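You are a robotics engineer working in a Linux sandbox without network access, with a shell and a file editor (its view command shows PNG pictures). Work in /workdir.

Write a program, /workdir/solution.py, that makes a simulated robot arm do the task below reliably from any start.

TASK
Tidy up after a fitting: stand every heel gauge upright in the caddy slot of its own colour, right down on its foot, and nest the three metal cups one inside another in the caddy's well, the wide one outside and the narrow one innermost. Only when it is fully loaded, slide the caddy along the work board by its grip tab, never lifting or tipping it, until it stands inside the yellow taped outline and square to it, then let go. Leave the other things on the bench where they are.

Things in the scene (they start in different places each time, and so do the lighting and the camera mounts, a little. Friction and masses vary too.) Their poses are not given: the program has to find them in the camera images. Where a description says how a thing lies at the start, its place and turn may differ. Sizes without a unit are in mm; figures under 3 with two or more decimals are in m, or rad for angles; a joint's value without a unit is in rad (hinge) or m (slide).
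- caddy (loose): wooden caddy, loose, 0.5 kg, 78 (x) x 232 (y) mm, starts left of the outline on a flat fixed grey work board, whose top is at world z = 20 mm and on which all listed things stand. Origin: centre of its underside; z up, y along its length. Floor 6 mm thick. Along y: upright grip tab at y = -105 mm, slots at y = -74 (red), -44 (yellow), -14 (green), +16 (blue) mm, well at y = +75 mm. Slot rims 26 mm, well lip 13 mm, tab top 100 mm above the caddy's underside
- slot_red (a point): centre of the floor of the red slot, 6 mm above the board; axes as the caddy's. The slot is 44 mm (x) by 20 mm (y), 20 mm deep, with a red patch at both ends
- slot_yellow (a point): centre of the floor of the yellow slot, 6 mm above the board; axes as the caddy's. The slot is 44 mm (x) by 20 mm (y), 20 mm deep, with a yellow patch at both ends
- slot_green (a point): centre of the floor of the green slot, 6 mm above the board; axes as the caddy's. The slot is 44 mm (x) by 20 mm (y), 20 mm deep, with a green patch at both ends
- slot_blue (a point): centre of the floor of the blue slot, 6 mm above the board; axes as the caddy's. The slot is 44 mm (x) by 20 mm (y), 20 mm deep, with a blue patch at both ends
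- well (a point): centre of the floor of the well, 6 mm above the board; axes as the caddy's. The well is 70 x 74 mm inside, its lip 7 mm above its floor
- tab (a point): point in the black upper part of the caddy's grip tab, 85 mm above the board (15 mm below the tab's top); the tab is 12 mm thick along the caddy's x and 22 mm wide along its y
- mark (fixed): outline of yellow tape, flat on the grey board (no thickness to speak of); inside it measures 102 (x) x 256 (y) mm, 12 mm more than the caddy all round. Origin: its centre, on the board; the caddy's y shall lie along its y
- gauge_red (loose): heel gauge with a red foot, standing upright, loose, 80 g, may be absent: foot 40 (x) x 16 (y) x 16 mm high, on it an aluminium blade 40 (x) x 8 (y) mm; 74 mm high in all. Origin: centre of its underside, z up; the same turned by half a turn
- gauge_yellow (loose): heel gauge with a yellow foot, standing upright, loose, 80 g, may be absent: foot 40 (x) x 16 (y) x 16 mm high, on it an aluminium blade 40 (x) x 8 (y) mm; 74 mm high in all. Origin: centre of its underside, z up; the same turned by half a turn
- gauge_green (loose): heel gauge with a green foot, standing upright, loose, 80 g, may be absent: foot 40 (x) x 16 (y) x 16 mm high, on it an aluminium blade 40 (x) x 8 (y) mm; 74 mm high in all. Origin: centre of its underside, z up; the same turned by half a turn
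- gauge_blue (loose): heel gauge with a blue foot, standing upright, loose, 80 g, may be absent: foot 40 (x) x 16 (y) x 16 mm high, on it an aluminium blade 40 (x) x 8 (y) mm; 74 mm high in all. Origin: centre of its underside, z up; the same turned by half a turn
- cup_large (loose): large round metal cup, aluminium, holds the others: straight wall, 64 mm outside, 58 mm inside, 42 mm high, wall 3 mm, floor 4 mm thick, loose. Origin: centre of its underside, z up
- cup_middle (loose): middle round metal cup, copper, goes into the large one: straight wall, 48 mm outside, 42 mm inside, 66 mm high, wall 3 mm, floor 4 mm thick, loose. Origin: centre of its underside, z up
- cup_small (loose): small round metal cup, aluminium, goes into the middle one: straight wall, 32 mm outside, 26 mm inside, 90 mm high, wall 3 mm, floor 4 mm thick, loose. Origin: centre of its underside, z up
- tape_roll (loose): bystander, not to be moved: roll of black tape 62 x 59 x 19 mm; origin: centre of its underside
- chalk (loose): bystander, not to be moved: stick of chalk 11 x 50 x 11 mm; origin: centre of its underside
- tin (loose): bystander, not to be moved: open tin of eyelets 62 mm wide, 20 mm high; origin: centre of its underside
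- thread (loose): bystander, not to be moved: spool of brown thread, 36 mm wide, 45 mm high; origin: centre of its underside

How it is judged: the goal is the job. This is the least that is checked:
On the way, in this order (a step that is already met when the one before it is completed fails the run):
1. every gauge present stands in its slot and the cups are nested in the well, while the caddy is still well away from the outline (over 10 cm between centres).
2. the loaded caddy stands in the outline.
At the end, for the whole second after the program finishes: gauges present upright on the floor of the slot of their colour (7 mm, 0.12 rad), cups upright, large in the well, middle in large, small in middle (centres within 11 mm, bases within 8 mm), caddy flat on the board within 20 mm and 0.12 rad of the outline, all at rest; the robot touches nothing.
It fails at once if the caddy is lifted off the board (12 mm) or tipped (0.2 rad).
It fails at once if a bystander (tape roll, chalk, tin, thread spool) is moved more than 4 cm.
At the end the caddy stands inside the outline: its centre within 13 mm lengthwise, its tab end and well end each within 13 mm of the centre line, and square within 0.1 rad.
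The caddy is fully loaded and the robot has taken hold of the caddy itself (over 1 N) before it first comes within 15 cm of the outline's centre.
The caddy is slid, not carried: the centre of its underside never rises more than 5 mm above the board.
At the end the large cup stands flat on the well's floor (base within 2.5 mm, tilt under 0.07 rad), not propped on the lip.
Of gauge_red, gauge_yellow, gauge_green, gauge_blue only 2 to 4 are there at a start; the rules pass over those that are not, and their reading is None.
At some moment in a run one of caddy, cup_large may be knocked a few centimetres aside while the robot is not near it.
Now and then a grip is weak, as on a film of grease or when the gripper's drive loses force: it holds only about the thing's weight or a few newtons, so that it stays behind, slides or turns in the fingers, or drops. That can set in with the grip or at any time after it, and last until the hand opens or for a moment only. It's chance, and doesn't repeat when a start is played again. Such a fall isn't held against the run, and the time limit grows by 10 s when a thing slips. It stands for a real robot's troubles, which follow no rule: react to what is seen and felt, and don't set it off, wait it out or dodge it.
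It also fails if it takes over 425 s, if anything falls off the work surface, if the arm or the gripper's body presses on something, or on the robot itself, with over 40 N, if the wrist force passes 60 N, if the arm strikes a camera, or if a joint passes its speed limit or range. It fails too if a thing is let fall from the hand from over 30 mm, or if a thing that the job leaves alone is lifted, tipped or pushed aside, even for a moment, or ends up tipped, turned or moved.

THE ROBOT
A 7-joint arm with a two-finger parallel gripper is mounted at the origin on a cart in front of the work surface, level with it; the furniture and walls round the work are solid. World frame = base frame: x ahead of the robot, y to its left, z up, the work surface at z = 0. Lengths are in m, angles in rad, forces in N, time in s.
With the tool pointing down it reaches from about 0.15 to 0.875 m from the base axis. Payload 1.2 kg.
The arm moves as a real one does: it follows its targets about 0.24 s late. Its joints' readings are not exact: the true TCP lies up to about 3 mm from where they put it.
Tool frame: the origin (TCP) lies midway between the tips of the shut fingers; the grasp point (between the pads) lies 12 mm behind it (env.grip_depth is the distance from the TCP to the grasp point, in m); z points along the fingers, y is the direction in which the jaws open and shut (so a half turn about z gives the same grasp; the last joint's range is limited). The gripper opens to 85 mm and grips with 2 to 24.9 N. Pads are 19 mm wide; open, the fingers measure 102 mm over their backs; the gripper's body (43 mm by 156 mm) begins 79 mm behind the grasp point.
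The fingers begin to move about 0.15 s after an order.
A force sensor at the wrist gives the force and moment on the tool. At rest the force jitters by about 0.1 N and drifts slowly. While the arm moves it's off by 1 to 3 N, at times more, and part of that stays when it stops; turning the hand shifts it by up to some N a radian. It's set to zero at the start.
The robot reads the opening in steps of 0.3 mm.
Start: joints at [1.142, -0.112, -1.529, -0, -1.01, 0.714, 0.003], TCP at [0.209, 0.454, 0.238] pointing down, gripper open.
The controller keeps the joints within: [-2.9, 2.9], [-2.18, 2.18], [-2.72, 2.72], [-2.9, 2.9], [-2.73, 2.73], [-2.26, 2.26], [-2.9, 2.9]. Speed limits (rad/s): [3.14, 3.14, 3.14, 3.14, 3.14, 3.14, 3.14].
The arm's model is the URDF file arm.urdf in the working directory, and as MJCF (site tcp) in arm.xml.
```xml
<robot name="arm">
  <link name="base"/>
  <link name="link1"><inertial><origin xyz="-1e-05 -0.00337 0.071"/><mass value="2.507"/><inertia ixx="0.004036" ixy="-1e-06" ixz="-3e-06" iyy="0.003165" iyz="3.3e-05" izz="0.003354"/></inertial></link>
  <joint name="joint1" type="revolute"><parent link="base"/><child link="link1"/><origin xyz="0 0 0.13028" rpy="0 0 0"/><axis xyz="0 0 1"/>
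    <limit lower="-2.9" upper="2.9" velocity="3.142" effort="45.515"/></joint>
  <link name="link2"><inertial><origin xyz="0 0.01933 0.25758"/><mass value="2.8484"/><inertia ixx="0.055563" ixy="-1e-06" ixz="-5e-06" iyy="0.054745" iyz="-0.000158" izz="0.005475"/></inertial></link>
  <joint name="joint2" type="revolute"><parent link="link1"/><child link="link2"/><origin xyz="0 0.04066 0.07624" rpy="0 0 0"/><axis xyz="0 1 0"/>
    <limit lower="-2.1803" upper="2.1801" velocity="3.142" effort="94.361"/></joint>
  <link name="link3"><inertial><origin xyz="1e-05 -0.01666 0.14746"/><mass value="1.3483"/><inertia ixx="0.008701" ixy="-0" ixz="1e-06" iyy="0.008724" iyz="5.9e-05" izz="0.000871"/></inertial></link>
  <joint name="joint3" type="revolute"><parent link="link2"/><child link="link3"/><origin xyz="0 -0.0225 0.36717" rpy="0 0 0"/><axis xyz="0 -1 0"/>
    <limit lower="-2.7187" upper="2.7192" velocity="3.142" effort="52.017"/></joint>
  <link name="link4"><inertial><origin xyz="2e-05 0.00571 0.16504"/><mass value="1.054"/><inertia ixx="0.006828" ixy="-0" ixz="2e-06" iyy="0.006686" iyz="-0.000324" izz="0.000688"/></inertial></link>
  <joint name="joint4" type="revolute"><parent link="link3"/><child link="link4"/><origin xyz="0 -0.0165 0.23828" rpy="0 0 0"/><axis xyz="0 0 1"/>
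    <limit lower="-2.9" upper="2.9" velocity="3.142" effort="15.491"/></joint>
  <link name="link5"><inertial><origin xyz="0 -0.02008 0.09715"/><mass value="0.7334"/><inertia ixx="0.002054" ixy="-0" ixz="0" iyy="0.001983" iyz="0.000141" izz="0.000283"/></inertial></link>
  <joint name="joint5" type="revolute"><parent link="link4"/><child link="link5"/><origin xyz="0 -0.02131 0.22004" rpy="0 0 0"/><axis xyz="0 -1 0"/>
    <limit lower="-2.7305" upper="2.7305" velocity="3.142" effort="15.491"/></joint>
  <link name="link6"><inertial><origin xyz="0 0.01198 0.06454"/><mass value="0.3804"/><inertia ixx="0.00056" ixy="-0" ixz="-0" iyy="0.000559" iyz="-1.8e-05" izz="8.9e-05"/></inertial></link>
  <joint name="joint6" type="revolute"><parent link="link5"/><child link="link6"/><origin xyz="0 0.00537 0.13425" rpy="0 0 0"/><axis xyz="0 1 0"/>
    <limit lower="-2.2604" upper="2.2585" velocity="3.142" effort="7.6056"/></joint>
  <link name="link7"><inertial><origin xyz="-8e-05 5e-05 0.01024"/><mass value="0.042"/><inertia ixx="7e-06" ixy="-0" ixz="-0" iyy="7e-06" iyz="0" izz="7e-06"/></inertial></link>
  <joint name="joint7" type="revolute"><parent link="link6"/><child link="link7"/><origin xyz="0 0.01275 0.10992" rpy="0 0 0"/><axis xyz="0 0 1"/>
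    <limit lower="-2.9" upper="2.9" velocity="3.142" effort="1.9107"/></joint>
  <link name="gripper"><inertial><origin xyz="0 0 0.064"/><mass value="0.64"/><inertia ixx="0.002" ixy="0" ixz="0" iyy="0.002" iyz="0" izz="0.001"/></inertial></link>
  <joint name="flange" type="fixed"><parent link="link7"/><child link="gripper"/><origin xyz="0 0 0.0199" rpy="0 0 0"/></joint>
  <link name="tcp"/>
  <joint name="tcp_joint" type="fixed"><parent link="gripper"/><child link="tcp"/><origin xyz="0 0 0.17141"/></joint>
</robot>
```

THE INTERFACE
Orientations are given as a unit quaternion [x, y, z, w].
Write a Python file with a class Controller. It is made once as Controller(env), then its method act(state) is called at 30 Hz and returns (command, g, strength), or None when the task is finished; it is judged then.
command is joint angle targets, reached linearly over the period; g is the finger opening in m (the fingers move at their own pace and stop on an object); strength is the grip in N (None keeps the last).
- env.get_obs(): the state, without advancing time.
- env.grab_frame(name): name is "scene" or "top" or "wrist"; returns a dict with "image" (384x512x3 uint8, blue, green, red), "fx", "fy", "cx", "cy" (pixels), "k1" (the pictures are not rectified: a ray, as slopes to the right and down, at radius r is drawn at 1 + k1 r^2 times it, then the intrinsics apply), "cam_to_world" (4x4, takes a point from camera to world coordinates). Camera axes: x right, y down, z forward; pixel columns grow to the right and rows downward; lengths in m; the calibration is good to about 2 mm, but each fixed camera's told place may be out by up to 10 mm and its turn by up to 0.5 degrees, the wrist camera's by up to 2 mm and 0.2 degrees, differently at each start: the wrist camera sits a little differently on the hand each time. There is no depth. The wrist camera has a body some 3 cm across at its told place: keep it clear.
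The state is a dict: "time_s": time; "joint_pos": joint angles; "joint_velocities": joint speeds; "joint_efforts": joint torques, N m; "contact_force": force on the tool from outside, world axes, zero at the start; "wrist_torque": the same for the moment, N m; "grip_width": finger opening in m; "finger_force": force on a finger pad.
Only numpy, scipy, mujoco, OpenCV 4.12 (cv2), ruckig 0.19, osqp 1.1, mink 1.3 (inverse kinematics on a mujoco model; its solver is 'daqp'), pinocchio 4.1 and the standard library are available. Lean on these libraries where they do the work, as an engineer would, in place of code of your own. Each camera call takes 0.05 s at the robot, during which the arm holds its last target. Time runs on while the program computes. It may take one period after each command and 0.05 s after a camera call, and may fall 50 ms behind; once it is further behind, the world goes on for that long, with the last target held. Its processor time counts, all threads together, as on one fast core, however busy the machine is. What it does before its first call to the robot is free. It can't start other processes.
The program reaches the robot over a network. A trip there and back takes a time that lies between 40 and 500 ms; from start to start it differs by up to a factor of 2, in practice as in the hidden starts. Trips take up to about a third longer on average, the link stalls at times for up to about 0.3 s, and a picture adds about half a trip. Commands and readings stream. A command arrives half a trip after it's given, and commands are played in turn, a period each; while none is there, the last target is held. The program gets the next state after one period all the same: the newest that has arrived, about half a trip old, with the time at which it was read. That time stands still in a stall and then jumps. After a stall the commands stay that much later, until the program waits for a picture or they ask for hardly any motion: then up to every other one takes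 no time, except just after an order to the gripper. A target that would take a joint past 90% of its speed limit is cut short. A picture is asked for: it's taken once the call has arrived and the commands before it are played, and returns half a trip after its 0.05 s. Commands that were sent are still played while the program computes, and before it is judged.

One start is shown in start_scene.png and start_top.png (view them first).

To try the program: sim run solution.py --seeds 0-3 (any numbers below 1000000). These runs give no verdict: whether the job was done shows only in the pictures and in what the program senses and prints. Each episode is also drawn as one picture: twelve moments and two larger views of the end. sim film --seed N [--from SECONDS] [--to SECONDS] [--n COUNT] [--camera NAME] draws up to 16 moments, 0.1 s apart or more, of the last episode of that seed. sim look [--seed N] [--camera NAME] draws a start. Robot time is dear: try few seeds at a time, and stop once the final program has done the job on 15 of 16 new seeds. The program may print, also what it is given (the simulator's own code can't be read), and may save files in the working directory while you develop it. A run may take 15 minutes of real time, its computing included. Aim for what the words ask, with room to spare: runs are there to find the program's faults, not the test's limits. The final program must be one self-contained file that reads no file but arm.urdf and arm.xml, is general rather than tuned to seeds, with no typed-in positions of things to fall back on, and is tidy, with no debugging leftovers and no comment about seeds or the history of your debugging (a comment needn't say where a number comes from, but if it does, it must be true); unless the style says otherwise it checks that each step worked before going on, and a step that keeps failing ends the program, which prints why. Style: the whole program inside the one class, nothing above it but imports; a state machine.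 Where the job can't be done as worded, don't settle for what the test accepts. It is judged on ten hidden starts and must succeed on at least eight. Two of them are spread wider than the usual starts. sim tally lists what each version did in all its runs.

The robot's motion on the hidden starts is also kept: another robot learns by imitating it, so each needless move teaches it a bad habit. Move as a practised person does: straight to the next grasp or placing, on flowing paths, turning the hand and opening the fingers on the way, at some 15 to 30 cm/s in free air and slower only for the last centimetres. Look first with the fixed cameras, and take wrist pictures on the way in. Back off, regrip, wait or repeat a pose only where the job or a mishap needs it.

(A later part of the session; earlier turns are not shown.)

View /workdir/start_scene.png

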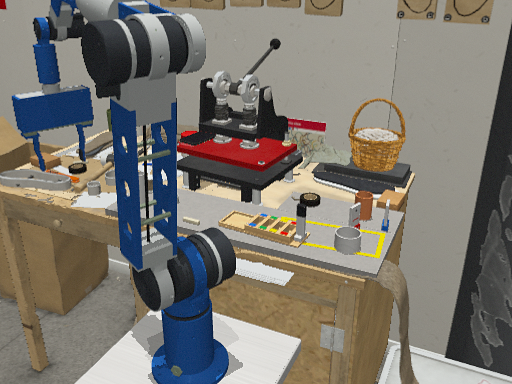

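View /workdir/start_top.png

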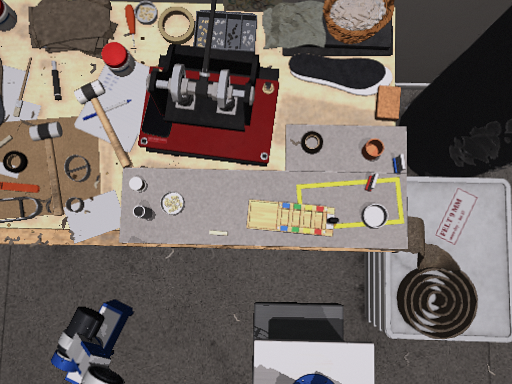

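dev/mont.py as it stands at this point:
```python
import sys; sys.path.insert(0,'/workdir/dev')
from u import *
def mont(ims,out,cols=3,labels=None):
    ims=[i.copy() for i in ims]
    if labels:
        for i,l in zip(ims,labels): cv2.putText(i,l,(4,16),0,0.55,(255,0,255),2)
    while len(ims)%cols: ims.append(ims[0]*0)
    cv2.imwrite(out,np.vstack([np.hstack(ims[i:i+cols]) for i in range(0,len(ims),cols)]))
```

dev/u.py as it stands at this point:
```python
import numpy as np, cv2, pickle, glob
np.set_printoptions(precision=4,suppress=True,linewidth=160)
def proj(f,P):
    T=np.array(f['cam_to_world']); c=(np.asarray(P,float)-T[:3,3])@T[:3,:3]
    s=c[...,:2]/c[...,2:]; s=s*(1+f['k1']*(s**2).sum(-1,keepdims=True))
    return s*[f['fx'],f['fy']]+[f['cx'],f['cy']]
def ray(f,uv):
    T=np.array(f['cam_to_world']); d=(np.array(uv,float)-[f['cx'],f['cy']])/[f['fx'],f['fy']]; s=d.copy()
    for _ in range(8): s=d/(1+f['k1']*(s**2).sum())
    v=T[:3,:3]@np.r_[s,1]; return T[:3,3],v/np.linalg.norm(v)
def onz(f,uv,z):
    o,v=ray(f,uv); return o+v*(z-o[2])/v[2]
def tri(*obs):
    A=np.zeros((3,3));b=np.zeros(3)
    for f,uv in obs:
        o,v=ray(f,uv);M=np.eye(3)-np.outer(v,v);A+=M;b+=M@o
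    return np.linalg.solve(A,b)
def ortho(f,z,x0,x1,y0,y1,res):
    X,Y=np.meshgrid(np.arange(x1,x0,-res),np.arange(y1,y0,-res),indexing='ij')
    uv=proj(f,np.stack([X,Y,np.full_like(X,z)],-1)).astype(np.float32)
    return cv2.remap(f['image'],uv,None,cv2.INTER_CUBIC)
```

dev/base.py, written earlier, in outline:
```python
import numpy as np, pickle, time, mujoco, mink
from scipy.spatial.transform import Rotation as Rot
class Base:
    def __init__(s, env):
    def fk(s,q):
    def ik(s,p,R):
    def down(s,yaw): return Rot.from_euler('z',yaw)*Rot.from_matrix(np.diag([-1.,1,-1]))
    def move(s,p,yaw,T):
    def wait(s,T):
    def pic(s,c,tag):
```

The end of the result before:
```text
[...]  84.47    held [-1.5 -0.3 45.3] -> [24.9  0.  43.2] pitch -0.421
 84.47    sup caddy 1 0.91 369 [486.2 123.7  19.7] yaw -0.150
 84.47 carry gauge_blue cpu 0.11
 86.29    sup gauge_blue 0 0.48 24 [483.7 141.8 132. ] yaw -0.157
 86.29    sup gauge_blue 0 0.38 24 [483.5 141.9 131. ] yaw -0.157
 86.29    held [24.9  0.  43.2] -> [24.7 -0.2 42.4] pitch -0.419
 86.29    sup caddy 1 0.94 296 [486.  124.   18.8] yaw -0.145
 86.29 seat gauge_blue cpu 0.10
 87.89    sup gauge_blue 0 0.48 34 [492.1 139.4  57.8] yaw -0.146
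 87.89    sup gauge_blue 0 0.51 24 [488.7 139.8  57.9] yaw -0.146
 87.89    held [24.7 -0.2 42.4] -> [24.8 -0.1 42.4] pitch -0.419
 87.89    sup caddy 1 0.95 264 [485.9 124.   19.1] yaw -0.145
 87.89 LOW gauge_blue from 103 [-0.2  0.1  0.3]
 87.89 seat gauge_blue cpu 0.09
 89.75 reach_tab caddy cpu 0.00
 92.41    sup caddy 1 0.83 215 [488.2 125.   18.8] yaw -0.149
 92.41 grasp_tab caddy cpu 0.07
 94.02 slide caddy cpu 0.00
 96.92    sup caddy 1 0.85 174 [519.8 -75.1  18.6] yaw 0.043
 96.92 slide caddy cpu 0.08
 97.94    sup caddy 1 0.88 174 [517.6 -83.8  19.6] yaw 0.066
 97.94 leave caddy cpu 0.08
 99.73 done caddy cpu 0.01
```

View /workdir/pics/film_15_0.png

```bash
cd /workdir; cat > dev/show.py <<'E'
import sys; sys.path.insert(0,'/workdir/dev')
from mont import *
fn=sys.argv[1] if sys.argv[1]!='-' else sorted(glob.glob('/workdir/data/run_*'))[-1]
o=pickle.load(open(fn,'rb')); a,b=float(sys.argv[2]),float(sys.argv[3])
P=[f for f in o['pics'] if a<=f['obs']['time_s']<=b]
mont([f['image'] for f in P],sys.argv[4] if len(sys.argv)>4 else '/tmp/a.png',4,['%.1f %s %s'%(f['obs']['time_s'],f['state'],f['thing']) for f in P])
E
cat > dev/trace.py <<'E'
import sys; sys.path.insert(0,'/workdir/dev')
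from u import *
from base import Base
B=Base(None); np.set_printoptions(precision=1,suppress=True)
fn=sys.argv[1] if sys.argv[1]!='-' else sorted(glob.glob('/workdir/data/run_*'))[-1]
o=pickle.load(open(fn,'rb')); a,b=float(sys.argv[2]),float(sys.argv[3])
for l in [l for l in o['log'] if a<=l['time_s']<=b][::int(sys.argv[4]) if len(sys.argv)>4 else 2]:
    print('%.2f %-8s'%(l['time_s'],l['state']),l['target'][:3,3]*1e3,B.fk(l['joint_pos'])[:3,3]*1e3,l['contact_force'],'tz %.2f'%l['wrist_torque'][2],'g %.1f w %.1f f %.1f v %.3f'%(l['g']*1e3,l['grip_width']*1e3,l['finger_force'],abs(l['joint_velocities']).max()))
E
python dev/show.py - 47 66; python dev/show.py - 88 110 /tmp/b.png; python dev/trace.py - 62.2 64.5; echo; python dev/trace.py - 37 38.7; echo; python dev/trace.py - 41.8 44.3; echo;  python dev/trace.py - 93.8 98 3
```

View /tmp/a.png

View /tmp/b.png

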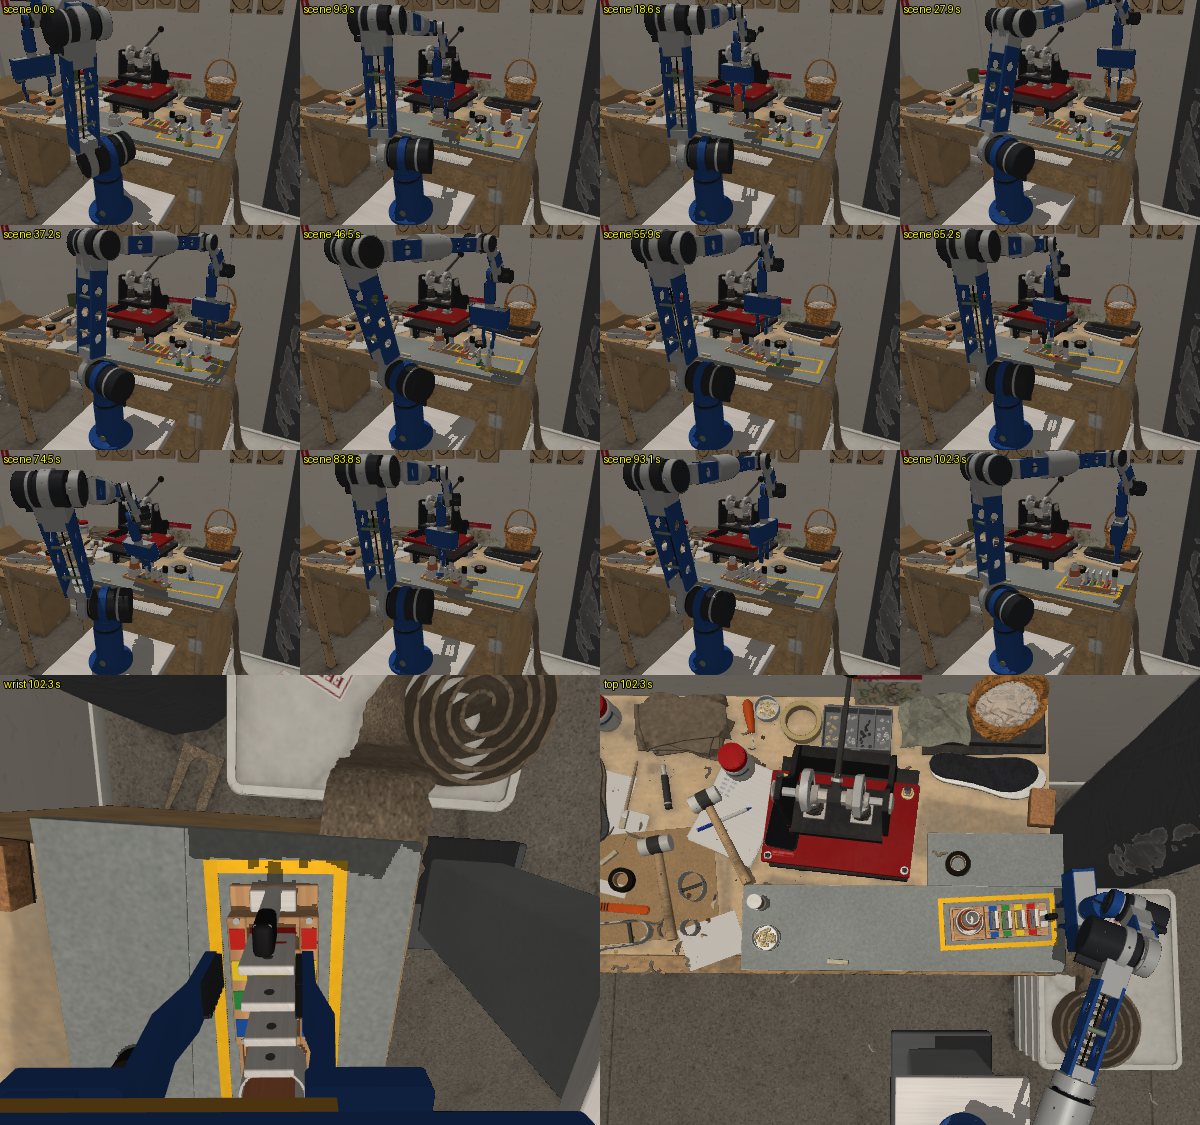

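```text
62.43 seat     [511.1 105.1 103.5] [511.4 104.1 103.9] [ 1.9 -2.7 -0.5] tz 0.02 g 0.0 w 7.8 f 14.0 v 0.002
62.50 seat     [511.3 105.  102. ] [511.3 104.1 103.8] [ 2.2 -2.7 -0.4] tz 0.04 g 0.0 w 7.8 f 14.0 v 0.004
62.57 seat     [511.5 104.9  99.2] [511.3 104.2 103.8] [ 1.8 -2.9 -0.6] tz 0.03 g 0.0 w 7.8 f 14.0 v 0.003
62.63 seat     [511.7 104.8  95.3] [511.2 104.4 103.8] [ 1.9 -2.7 -0.5] tz 0.03 g 0.0 w 7.8 f 14.0 v 0.006
62.69 seat     [511.7 104.8  91.4] [511.2 104.6 103.7] [ 2.1 -2.8 -0.5] tz 0.02 g 0.0 w 7.8 f 14.0 v 0.006
62.77 seat     [511.7 104.8  88.2] [511.2 104.8 103.7] [ 2.2 -2.9 -0.5] tz 0.03 g 0.0 w 7.8 f 14.0 v 0.006
62.83 seat     [511.7 104.8  85.2] [511.1 104.9 103.2] [ 2.1 -3.1 -0.6] tz 0.02 g 0.0 w 7.8 f 14.0 v 0.029
62.91 seat     [511.7 104.8  82.2] [510.4 105.5 101.3] [ 1.9 -2.5  0.1] tz 0.03 g 0.0 w 7.8 f 14.0 v 0.068
62.98 seat     [511.7 104.8  79.2] [509.1 106.2  98.4] [ 1.5 -2.5 -0.8] tz 0.03 g 0.0 w 7.8 f 14.0 v 0.089
63.02 seat     [511.7 104.8  76.2] [509.2 106.7  96.9] [ 1.4 -3.3  5.6] tz 0.03 g 0.0 w 7.8 f 14.0 v 0.229
63.11 seat     [511.7 104.8  74.1] [511.3 106.4  96. ] [ 1.8 -3.1  7.9] tz 0.02 g 0.0 w 7.8 f 14.0 v 0.069
63.17 seat     [511.7 104.8  73.3] [513.9 105.5  94.9] [ 2.6 -2.2  8.6] tz 0.04 g 0.0 w 7.8 f 14.0 v 0.074
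63.23 seat     [511.7 104.8  73.3] [517.1 105.1  93.4] [ 2.8 -3.2  7.3] tz 0.10 g 0.0 w 7.8 f 14.0 v 0.133
63.31 seat     [511.7 104.8  73.5] [519.6 104.6  92.1] [ 3.6 -3.2  7.8] tz 0.02 g 0.0 w 7.8 f 14.0 v 0.067
63.37 seat     [511.7 104.8  75.1] [521.9 104.2  90.6] [ 3.8 -3.5  8.1] tz 0.03 g 0.0 w 7.8 f 14.0 v 0.121
63.43 seat     [511.7 104.8  79.2] [524.9 103.8  88.5] [ 4.7 -3.9  9.6] tz 0.02 g 0.0 w 7.8 f 14.0 v 0.070
63.50 seat     [511.7 104.8  85.8] [526.7 103.6  87. ] [ 5.6 -4.4 10. ] tz 0.01 g 0.0 w 7.8 f 14.0 v 0.052
63.56 seat     [511.7 104.8  93.4] [527.  103.8  85.5] [ 5.3 -3.9  9.1] tz 0.02 g 0.0 w 7.8 f 14.0 v 0.029
63.64 seat     [511.7 104.8 100.9] [526.2 104.   83.5] [ 5.3 -3.3  7.3] tz 0.02 g 0.0 w 7.8 f 14.0 v 0.058
63.71 seat     [511.7 104.8 106.8] [525.3 103.9  82.4] [ 5.  -3.1  6.7] tz 0.02 g 0.0 w 7.8 f 14.0 v 0.063
63.76 seat     [511.7 104.8 110. ] [524.9 104.   82.2] [ 4.6 -3.1  6.1] tz 0.02 g 0.0 w 7.8 f 14.0 v 0.011
63.83 seat     [511.7 104.8 111.1] [524.8 104.   82.3] [ 5.3 -2.8  6. ] tz 0.03 g 0.0 w 7.8 f 14.0 v 0.016
63.89 seat     [511.7 104.8 111.2] [523.2 103.9  82.6] [ 6.  -2.7  1.2] tz 0.01 g 0.0 w 7.8 f 14.0 v 0.128
63.97 seat     [511.7 104.8 111.2] [514.8 103.5  84.4] [ 3.4 -1.9  0.9] tz 0.03 g 0.0 w 7.8 f 14.0 v 0.270
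64.04 seat     [511.7 104.8 111.2] [506.8 104.   88.4] [ 0.8 -2.5 -0.5] tz 0.04 g 0.0 w 7.8 f 14.0 v 0.161
64.10 seat     [511.7 104.8 111.2] [507.3 105.   93. ] [ 2.1 -1.5 -1.8] tz 0.02 g 0.0 w 7.8 f 14.0 v 0.118
64.17 seat     [511.7 104.8 111.2] [510.4 106.6  99.2] [ 2.5 -1.5  0.2] tz 0.03 g 0.0 w 7.8 f 14.0 v 0.110
64.24 seat     [511.7 104.8 111.2] [510.5 107.6 104.4] [ 1.5 -1.8 -0.1] tz 0.03 g 0.0 w 7.8 f 14.0 v 0.083
64.29 seat     [511.7 104.8 111.2] [510.4 107.  106.5] [ 1.4 -2.8 -0.3] tz 0.02 g 0.0 w 7.8 f 14.0 v 0.046
64.36 carry    [511.7 104.8 111.2] [510.7 106.4 108.2] [ 1.6 -2.7  0. ] tz 0.03 g 0.0 w 7.8 f 14.0 v 0.024

37.02 grasp    [ 564.8 -151.4   95.4] [ 565.5 -147.8  124.1] [ 2.3 -2.8  0.1] tz 0.03 g 28.0 w 27.9 f 0.0 v 0.003
37.09 grasp    [ 564.7 -151.5   86.1] [ 565.6 -147.9  124. ] [ 2.3 -3.1  0.2] tz 0.03 g 28.0 w 27.9 f 0.0 v 0.044
37.16 grasp    [ 564.7 -151.5   78.4] [ 565.9 -148.1  123.8] [ 2.1 -2.9  0.4] tz 0.02 g 28.0 w 27.9 f 0.0 v 0.105
37.22 grasp    [ 564.7 -151.5   73.6] [ 566.2 -148.4  123.4] [ 2.4 -3.7  0.5] tz 0.04 g 28.0 w 27.9 f 0.0 v 0.162
37.27 grasp    [ 564.7 -151.5   71.6] [ 566.9 -148.9  121.8] [ 2.4 -3.3  0.9] tz 0.04 g 28.0 w 27.9 f 0.0 v 0.216
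37.36 grasp    [ 564.7 -151.5   71.2] [ 568.2 -149.6  115.1] [ 3.1 -3.   1.5] tz 0.04 g 28.0 w 27.9 f 0.0 v 0.250
37.42 grasp    [ 564.7 -151.5   71.2] [ 568.  -149.9  107.1] [ 2.9 -3.4 -0.1] tz 0.04 g 28.0 w 27.9 f 0.0 v 0.205
37.49 grasp    [ 564.7 -151.5   71.2] [ 566.6 -149.9   98.1] [ 1.7 -4.5 -0.7] tz 0.03 g 28.0 w 27.9 f 0.0 v 0.165
37.55 grasp    [ 564.7 -151.5   71.2] [ 565.4 -150.1   90.6] [ 2.  -4.5 -1.4] tz 0.02 g 0.0 w 27.9 f 0.0 v 0.145
37.62 grasp    [ 564.7 -151.5   71.2] [ 564.4 -150.4   83.4] [ 2.  -3.7 -1. ] tz 0.03 g 0.0 w 27.9 f 0.0 v 0.112
37.69 grasp    [ 564.7 -151.5   71.2] [ 564.  -150.8   77.8] [ 2.  -3.6 -0.1] tz 0.02 g 0.0 w 27.9 f 0.0 v 0.079
37.75 grasp    [ 564.7 -151.5   71.2] [ 564.1 -151.3   75.2] [ 2.2 -3.6  0. ] tz 0.03 g 0.0 w 27.9 f 0.0 v 0.054
37.82 grasp    [ 564.7 -151.5   71.2] [ 564.3 -151.7   73.5] [ 2.  -3.1 -0. ] tz 0.03 g 0.0 w 27.9 f 0.0 v 0.033
37.89 grasp    [ 564.7 -151.5   71.2] [ 564.4 -152.2   72.6] [ 2.1 -3.4  0.4] tz 0.04 g 0.0 w 27.9 f 0.0 v 0.018
37.95 grasp    [ 564.7 -151.5   71.2] [ 564.5 -152.4   72.2] [ 2.4 -3.2  0.4] tz 0.03 g 0.0 w 27.6 f 0.0 v 0.013
38.02 grasp    [ 564.7 -151.5   71.2] [ 564.5 -152.6   71.9] [ 2.  -3.1 -0. ] tz 0.04 g 0.0 w 21.8 f 0.0 v 0.007
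38.08 grasp    [ 564.7 -151.5   71.2] [ 564.5 -152.6   71.7] [ 2.  -3.2  0.2] tz 0.03 g 0.0 w 14.0 f 0.0 v 0.007
38.16 carry    [ 564.7 -151.5   71.2] [ 564.5 -152.7   71.6] [ 1.9 -3.6  0.1] tz 0.04 g 0.0 w 7.8 f 14.0 v 0.008
38.23 carry    [ 564.7 -151.5   71.9] [ 564.6 -152.7   71.6] [ 2.  -3.4  0.4] tz 0.03 g 0.0 w 7.8 f 14.0 v 0.007
38.28 carry    [ 564.7 -151.5   74.7] [ 564.6 -152.7   71.6] [ 2.3 -3.3  0.2] tz 0.04 g 0.0 w 7.8 f 14.0 v 0.002
38.36 carry    [ 564.7 -151.5   80.7] [ 564.6 -152.7   71.6] [ 2.2 -3.6  0.3] tz 0.05 g 0.0 w 7.8 f 14.0 v 0.003
38.42 carry    [ 564.7 -151.5   90.7] [ 564.6 -152.7   71.6] [ 2.3 -3.4  0.4] tz 0.05 g 0.0 w 7.8 f 14.0 v 0.002
38.49 carry    [ 564.7 -151.4  104.4] [ 564.6 -152.7   71.6] [ 2.2 -3.4  0.9] tz 0.03 g 0.0 w 7.8 f 14.0 v 0.002
38.56 carry    [ 564.5 -150.2  120.5] [ 564.6 -152.7   71.6] [ 2.3 -3.5  0.9] tz 0.03 g 0.0 w 7.8 f 14.0 v 0.001
38.62 carry    [ 564.1 -146.6  137.7] [ 564.6 -152.6   71.6] [ 2.1 -3.9  0.6] tz 0.04 g 0.0 w 7.8 f 14.0 v 0.004
38.69 carry    [ 563.2 -139.5  154.7] [ 564.7 -152.4   71.6] [ 2.4 -3.6  0.8] tz 0.05 g 0.0 w 7.8 f 14.0 v 0.026

41.98 seat     [541.1  39.8 108.5] [541.3  39.7 109. ] [ 2.2 -2.4 -0.8] tz 0.02 g 0.0 w 7.8 f 14.0 v 0.003
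42.06 seat     [540.7  39.8 107.1] [541.3  39.7 108.9] [ 2.3 -2.4 -0.7] tz 0.03 g 0.0 w 7.8 f 14.0 v 0.002
42.13 seat     [540.7  39.9 104.2] [541.3  39.7 108.9] [ 2.3 -2.5 -0.9] tz 0.02 g 0.0 w 7.8 f 14.0 v 0.002
42.20 seat     [540.7  39.9 100.3] [541.2  39.7 108.9] [ 2.1 -2.2 -0.9] tz 0.03 g 0.0 w 7.8 f 14.0 v 0.002
42.26 seat     [540.7  39.9  96.6] [541.2  39.7 108.8] [ 2.2 -2.3 -0.8] tz 0.03 g 0.0 w 7.8 f 14.0 v 0.003
42.33 seat     [540.7  39.9  93.5] [541.2  39.7 108.8] [ 2.1 -2.6 -0.9] tz 0.03 g 0.0 w 7.8 f 14.0 v 0.004
42.41 seat     [540.7  39.9  90.5] [541.2  39.7 108.5] [ 2.2 -2.4 -0.8] tz 0.02 g 0.0 w 7.8 f 14.0 v 0.012
42.47 seat     [540.7  39.9  87.5] [541.1  39.7 108. ] [ 2.  -2.7 -0.9] tz 0.03 g 0.0 w 7.8 f 14.0 v 0.022
42.53 seat     [540.7  39.9  84.5] [541.1  39.7 106.5] [ 1.5 -2.7 -0.6] tz 0.03 g 0.0 w 7.8 f 14.0 v 0.042
42.60 seat     [540.7  39.9  81.5] [541.   39.7 104. ] [ 2.2 -2.7 -0.5] tz 0.03 g 0.0 w 7.8 f 14.0 v 0.058
42.67 seat     [540.7  39.9  78.5] [540.8  39.8 100.9] [ 2.7 -2.9 -0.7] tz 0.03 g 0.0 w 7.8 f 14.0 v 0.060
42.74 seat     [540.7  39.9  76.2] [540.7  39.8  97.4] [ 2.5 -2.7 -0.7] tz 0.03 g 0.0 w 7.8 f 14.0 v 0.060
42.80 seat     [540.7  39.9  75.4] [540.6  39.8  94.7] [ 2.6 -2.2 -0.5] tz 0.02 g 0.0 w 7.8 f 14.0 v 0.058
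42.86 seat     [540.7  39.9  75.3] [540.6  39.8  92. ] [ 2.3 -2.2 -0.9] tz 0.02 g 0.0 w 7.8 f 14.0 v 0.056
42.92 seat     [540.7  39.9  75.3] [540.7  39.8  89. ] [ 2.  -2.6 -1.2] tz 0.04 g 0.0 w 7.8 f 14.0 v 0.056
43.01 seat     [540.7  39.9  75.3] [540.7  39.8  85.3] [ 2.2 -2.2 -0.6] tz 0.03 g 0.0 w 7.8 f 14.0 v 0.058
43.05 seat     [540.7  39.9  75.3] [540.7  39.8  83.4] [ 2.6 -1.8 -0.6] tz 0.03 g 0.0 w 7.8 f 14.0 v 0.052
43.14 seat     [540.7  39.9  75.3] [540.6  39.9  79.8] [ 2.1 -2.1 -1.1] tz 0.02 g 0.0 w 7.8 f 14.0 v 0.042
43.21 seat     [540.7  39.9  75.3] [540.5  39.9  77.9] [ 2.2 -2.4 -0.7] tz 0.03 g 0.0 w 7.8 f 14.0 v 0.029
43.27 seat     [540.7  39.9  74.7] [541.   39.9  77.5] [ 2.1 -2.6  2.6] tz 0.04 g 0.0 w 7.8 f 14.0 v 0.037
43.32 seat     [540.7  39.9  73.9] [541.1  39.9  77.5] [ 1.4 -2.4  2.9] tz 0.02 g 0.0 w 7.8 f 14.0 v 0.012
43.39 seat     [540.7  39.9  73.8] [541.2  40.   77.5] [ 1.2 -2.3  3.9] tz 0.03 g 0.0 w 7.8 f 14.0 v 0.020
43.48 seat     [540.7  39.9  73.8] [541.3  40.   77.5] [ 0.9 -2.3  5.5] tz 0.02 g 14.0 w 7.8 f 14.0 v 0.009
43.53 seat     [540.7  39.9  73.8] [541.4  40.   77.5] [ 0.8 -2.3  5.9] tz 0.02 g 14.0 w 7.8 f 14.0 v 0.003
43.61 seat     [540.7  39.9  73.8] [541.3  40.   77.5] [ 0.5 -2.4  6.4] tz 0.02 g 14.0 w 7.8 f 14.0 v 0.002
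43.67 seat     [540.7  39.9  73.8] [541.4  40.   77.5] [ 0.5 -2.3  7.3] tz 0.02 g 14.0 w 7.8 f 14.0 v 0.002
43.74 seat     [540.7  39.9  73.8] [541.4  40.   77.5] [ 0.1 -2.4  8.3] tz 0.03 g 14.0 w 7.8 f 14.0 v 0.003
43.81 seat     [540.7  39.9  73.8] [541.4  40.   77.5] [-0.1 -2.5  8.8] tz 0.02 g 14.0 w 7.8 f 14.0 v 0.002
43.88 reach    [540.7  39.9  73.8] [544.1  40.3  75.5] [ 3.7 -2.7 -0.1] tz 0.04 g 14.0 w 11.2 f 0.0 v 0.081
43.88 reach    [540.7  39.9  74.6] [544.1  40.3  75.5] [ 3.7 -2.7 -0.1] tz 0.04 g 14.0 w 11.2 f 0.0 v 0.081
44.01 reach    [540.7  39.9  77.3] [540.4  40.   73. ] [ 2.1 -2.7  0. ] tz 0.04 g 14.0 w 14.0 f 0.0 v 0.030
44.07 reach    [540.7  39.9  83.3] [541.3  40.   72.9] [ 2.2 -2.9 -0. ] tz 0.03 g 14.0 w 14.0 f 0.0 v 0.041
44.12 reach    [540.7  39.9  92.3] [541.8  40.1  72.8] [ 2.3 -2.6  0.1] tz 0.02 g 14.0 w 14.0 f 0.0 v 0.006
44.21 reach    [540.7  39.9 103.1] [541.3  40.   72.8] [ 2.3 -2.6 -0. ] tz 0.03 g 14.0 w 14.0 f 0.0 v 0.024
44.27 reach    [540.7  39.9 114.3] [540.9  40.   72.8] [ 2.3 -2.4 -0.1] tz 0.03 g 14.0 w 14.0 f 0.0 v 0.006

93.80 grasp_tab [472.6  21.1  92.3] [472.7  21.1  93.3] [-0.  -6.  -0.1] tz 0.05 g 0.0 w 35.4 f 0.0 v 0.011
93.91 grasp_tab [472.6  21.1  92.3] [472.8  21.2  92.9] [-0.4 -6.   0.1] tz 0.04 g 0.0 w 25.1 f 0.0 v 0.006
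94.01 grasp_tab [472.6  21.1  92.3] [472.6  21.2  92.7] [-1.  -5.7  1. ] tz 0.05 g 0.0 w 12.3 f 0.7 v 0.070
94.11 slide    [472.8  20.4  92.3] [472.5  21.2  92.7] [-0.8 -5.7  1.7] tz 0.06 g 0.0 w 12.0 f 24.9 v 0.004
94.20 slide    [474.   15.4  92.3] [472.5  21.2  92.6] [-0.9 -5.9  1.4] tz 0.05 g 0.0 w 12.0 f 24.9 v 0.002
94.28 slide    [476.3   5.8  92.3] [472.5  21.2  92.6] [-0.8 -5.8  1.6] tz 0.05 g 0.0 w 12.0 f 24.9 v 0.003
94.40 slide    [478.9  -4.9  92.2] [472.5  21.2  92.6] [-1.1 -5.8  1.7] tz 0.06 g 0.0 w 12.0 f 24.9 v 0.001
94.51 slide    [481.4 -15.6  92.2] [472.5  21.2  92.6] [-1.5 -5.7  3.7] tz 0.04 g 0.0 w 12.0 f 24.9 v 0.028
94.60 slide    [484.  -26.3  92.2] [473.2  21.1  92.6] [-1.6 -5.5  8.2] tz -0.03 g 0.0 w 12.0 f 24.9 v 0.124
94.70 slide    [486.5 -37.   92.1] [475.   18.6  92.6] [-0.5 -0.7  7.4] tz 0.09 g 0.0 w 12.0 f 24.9 v 0.264
94.81 slide    [489.1 -47.7  92.1] [477.3   9.5  92.6] [-0.3 -2.8  7.5] tz 0.08 g 0.0 w 12.0 f 24.9 v 0.278
94.91 slide    [491.7 -58.4  92.1] [479.8  -0.1  92.6] [-0.5 -3.6  8.2] tz 0.06 g 0.0 w 12.0 f 24.9 v 0.302
95.01 slide    [494.2 -69.1  92.1] [482.4 -10.4  92.6] [-0.6 -2.3  8.7] tz 0.08 g 0.0 w 12.0 f 24.9 v 0.313
95.10 slide    [496.8 -79.8  92. ] [484.8 -20.   92.6] [-0.7 -2.   8.3] tz 0.07 g 0.0 w 12.0 f 24.9 v 0.315
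95.20 slide    [499.3 -90.5  92. ] [487.4 -30.6  92.6] [-0.6  0.1  7.8] tz 0.06 g 0.0 w 12.0 f 24.9 v 0.310
95.31 slide    [ 501.9 -101.2   92. ] [490.2 -42.2  92.6] [-0.9 -3.1  8.6] tz 0.07 g 0.0 w 12.0 f 24.9 v 0.310
95.40 slide    [ 504.5 -111.9   92. ] [492.6 -51.9  92.6] [-0.8 -2.8  7.6] tz 0.06 g 0.0 w 12.0 f 24.9 v 0.312
95.51 slide    [ 507.  -122.6   91.9] [495.5 -63.5  92.6] [-2.2 -1.8  9.8] tz 0.06 g 0.0 w 12.0 f 24.9 v 0.305
95.60 slide    [ 509.6 -133.3   91.9] [497.9 -73.3  92.6] [-1.7 -2.6  7.6] tz 0.06 g 0.0 w 12.0 f 24.9 v 0.303
95.71 slide    [ 512.1 -144.    91.9] [500.7 -84.8  92.6] [-1.6 -2.3  8.4] tz 0.06 g 0.0 w 12.0 f 24.9 v 0.299
95.81 slide    [ 514.7 -154.7   91.9] [503.4 -95.4  92.6] [-1.2 -2.6  8.8] tz 0.06 g 0.0 w 12.0 f 24.9 v 0.295
95.90 slide    [ 517.3 -165.4   91.8] [ 505.8 -105.2   92.6] [-2.1 -1.6  9.4] tz 0.05 g 0.0 w 12.0 f 24.9 v 0.291
96.01 slide    [ 519.8 -176.1   91.8] [ 508.6 -116.8   92.6] [-1.5 -2.5  8.5] tz 0.06 g 0.0 w 12.0 f 24.9 v 0.281
96.11 slide    [ 521.9 -184.9   91.8] [ 511.3 -127.4   92.6] [-0.  -1.6  8.9] tz 0.05 g 0.0 w 12.0 f 24.9 v 0.272
96.20 slide    [ 522.8 -188.6   91.8] [ 513.7 -137.2   92.6] [ 0.4 -2.6  8.9] tz 0.05 g 0.0 w 12.0 f 24.9 v 0.262
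96.31 slide    [ 522.9 -189.    91.8] [ 516.5 -148.7   92.6] [-0.2 -3.1  9.2] tz 0.05 g 0.0 w 12.0 f 24.9 v 0.252
96.38 slide    [ 522.9 -189.    91.8] [ 518.5 -156.7   92.6] [-0.4 -2.9  9.1] tz 0.06 g 0.0 w 12.0 f 24.9 v 0.240
96.51 slide    [ 522.9 -189.    91.8] [ 521.6 -169.1   92.6] [-0.7 -3.   8.6] tz 0.04 g 0.0 w 12.0 f 24.9 v 0.204
97.06 slide    [ 522.8 -189.8   91.7] [ 524.5 -181.7   92.6] [-0.3 -2.   9.2] tz 0.02 g 0.0 w 12.0 f 24.9 v 0.004
97.14 slide    [ 522.3 -193.2   91.5] [ 524.5 -181.7   92.6] [-0.  -2.1  9.4] tz 0.03 g 0.0 w 12.0 f 24.9 v 0.002
97.26 slide    [ 521.9 -196.3   91.3] [ 524.5 -181.7   92.6] [-0.3 -2.2  9.4] tz 0.02 g 0.0 w 12.0 f 24.9 v 0.005
97.35 slide    [ 521.8 -196.7   91.3] [ 524.5 -181.7   92.6] [-0.2 -2.   9.4] tz 0.03 g 0.0 w 12.0 f 24.9 v 0.006
97.46 slide    [ 521.8 -196.7   91.3] [ 524.7 -182.3   92.6] [ 0.3 -2.   9.2] tz 0.02 g 0.0 w 12.0 f 25.0 v 0.041
97.56 slide    [ 521.8 -196.7   91.3] [ 524.8 -184.3   92.6] [ 0.4 -2.1  9.5] tz -0.00 g 0.0 w 12.0 f 25.0 v 0.056
```

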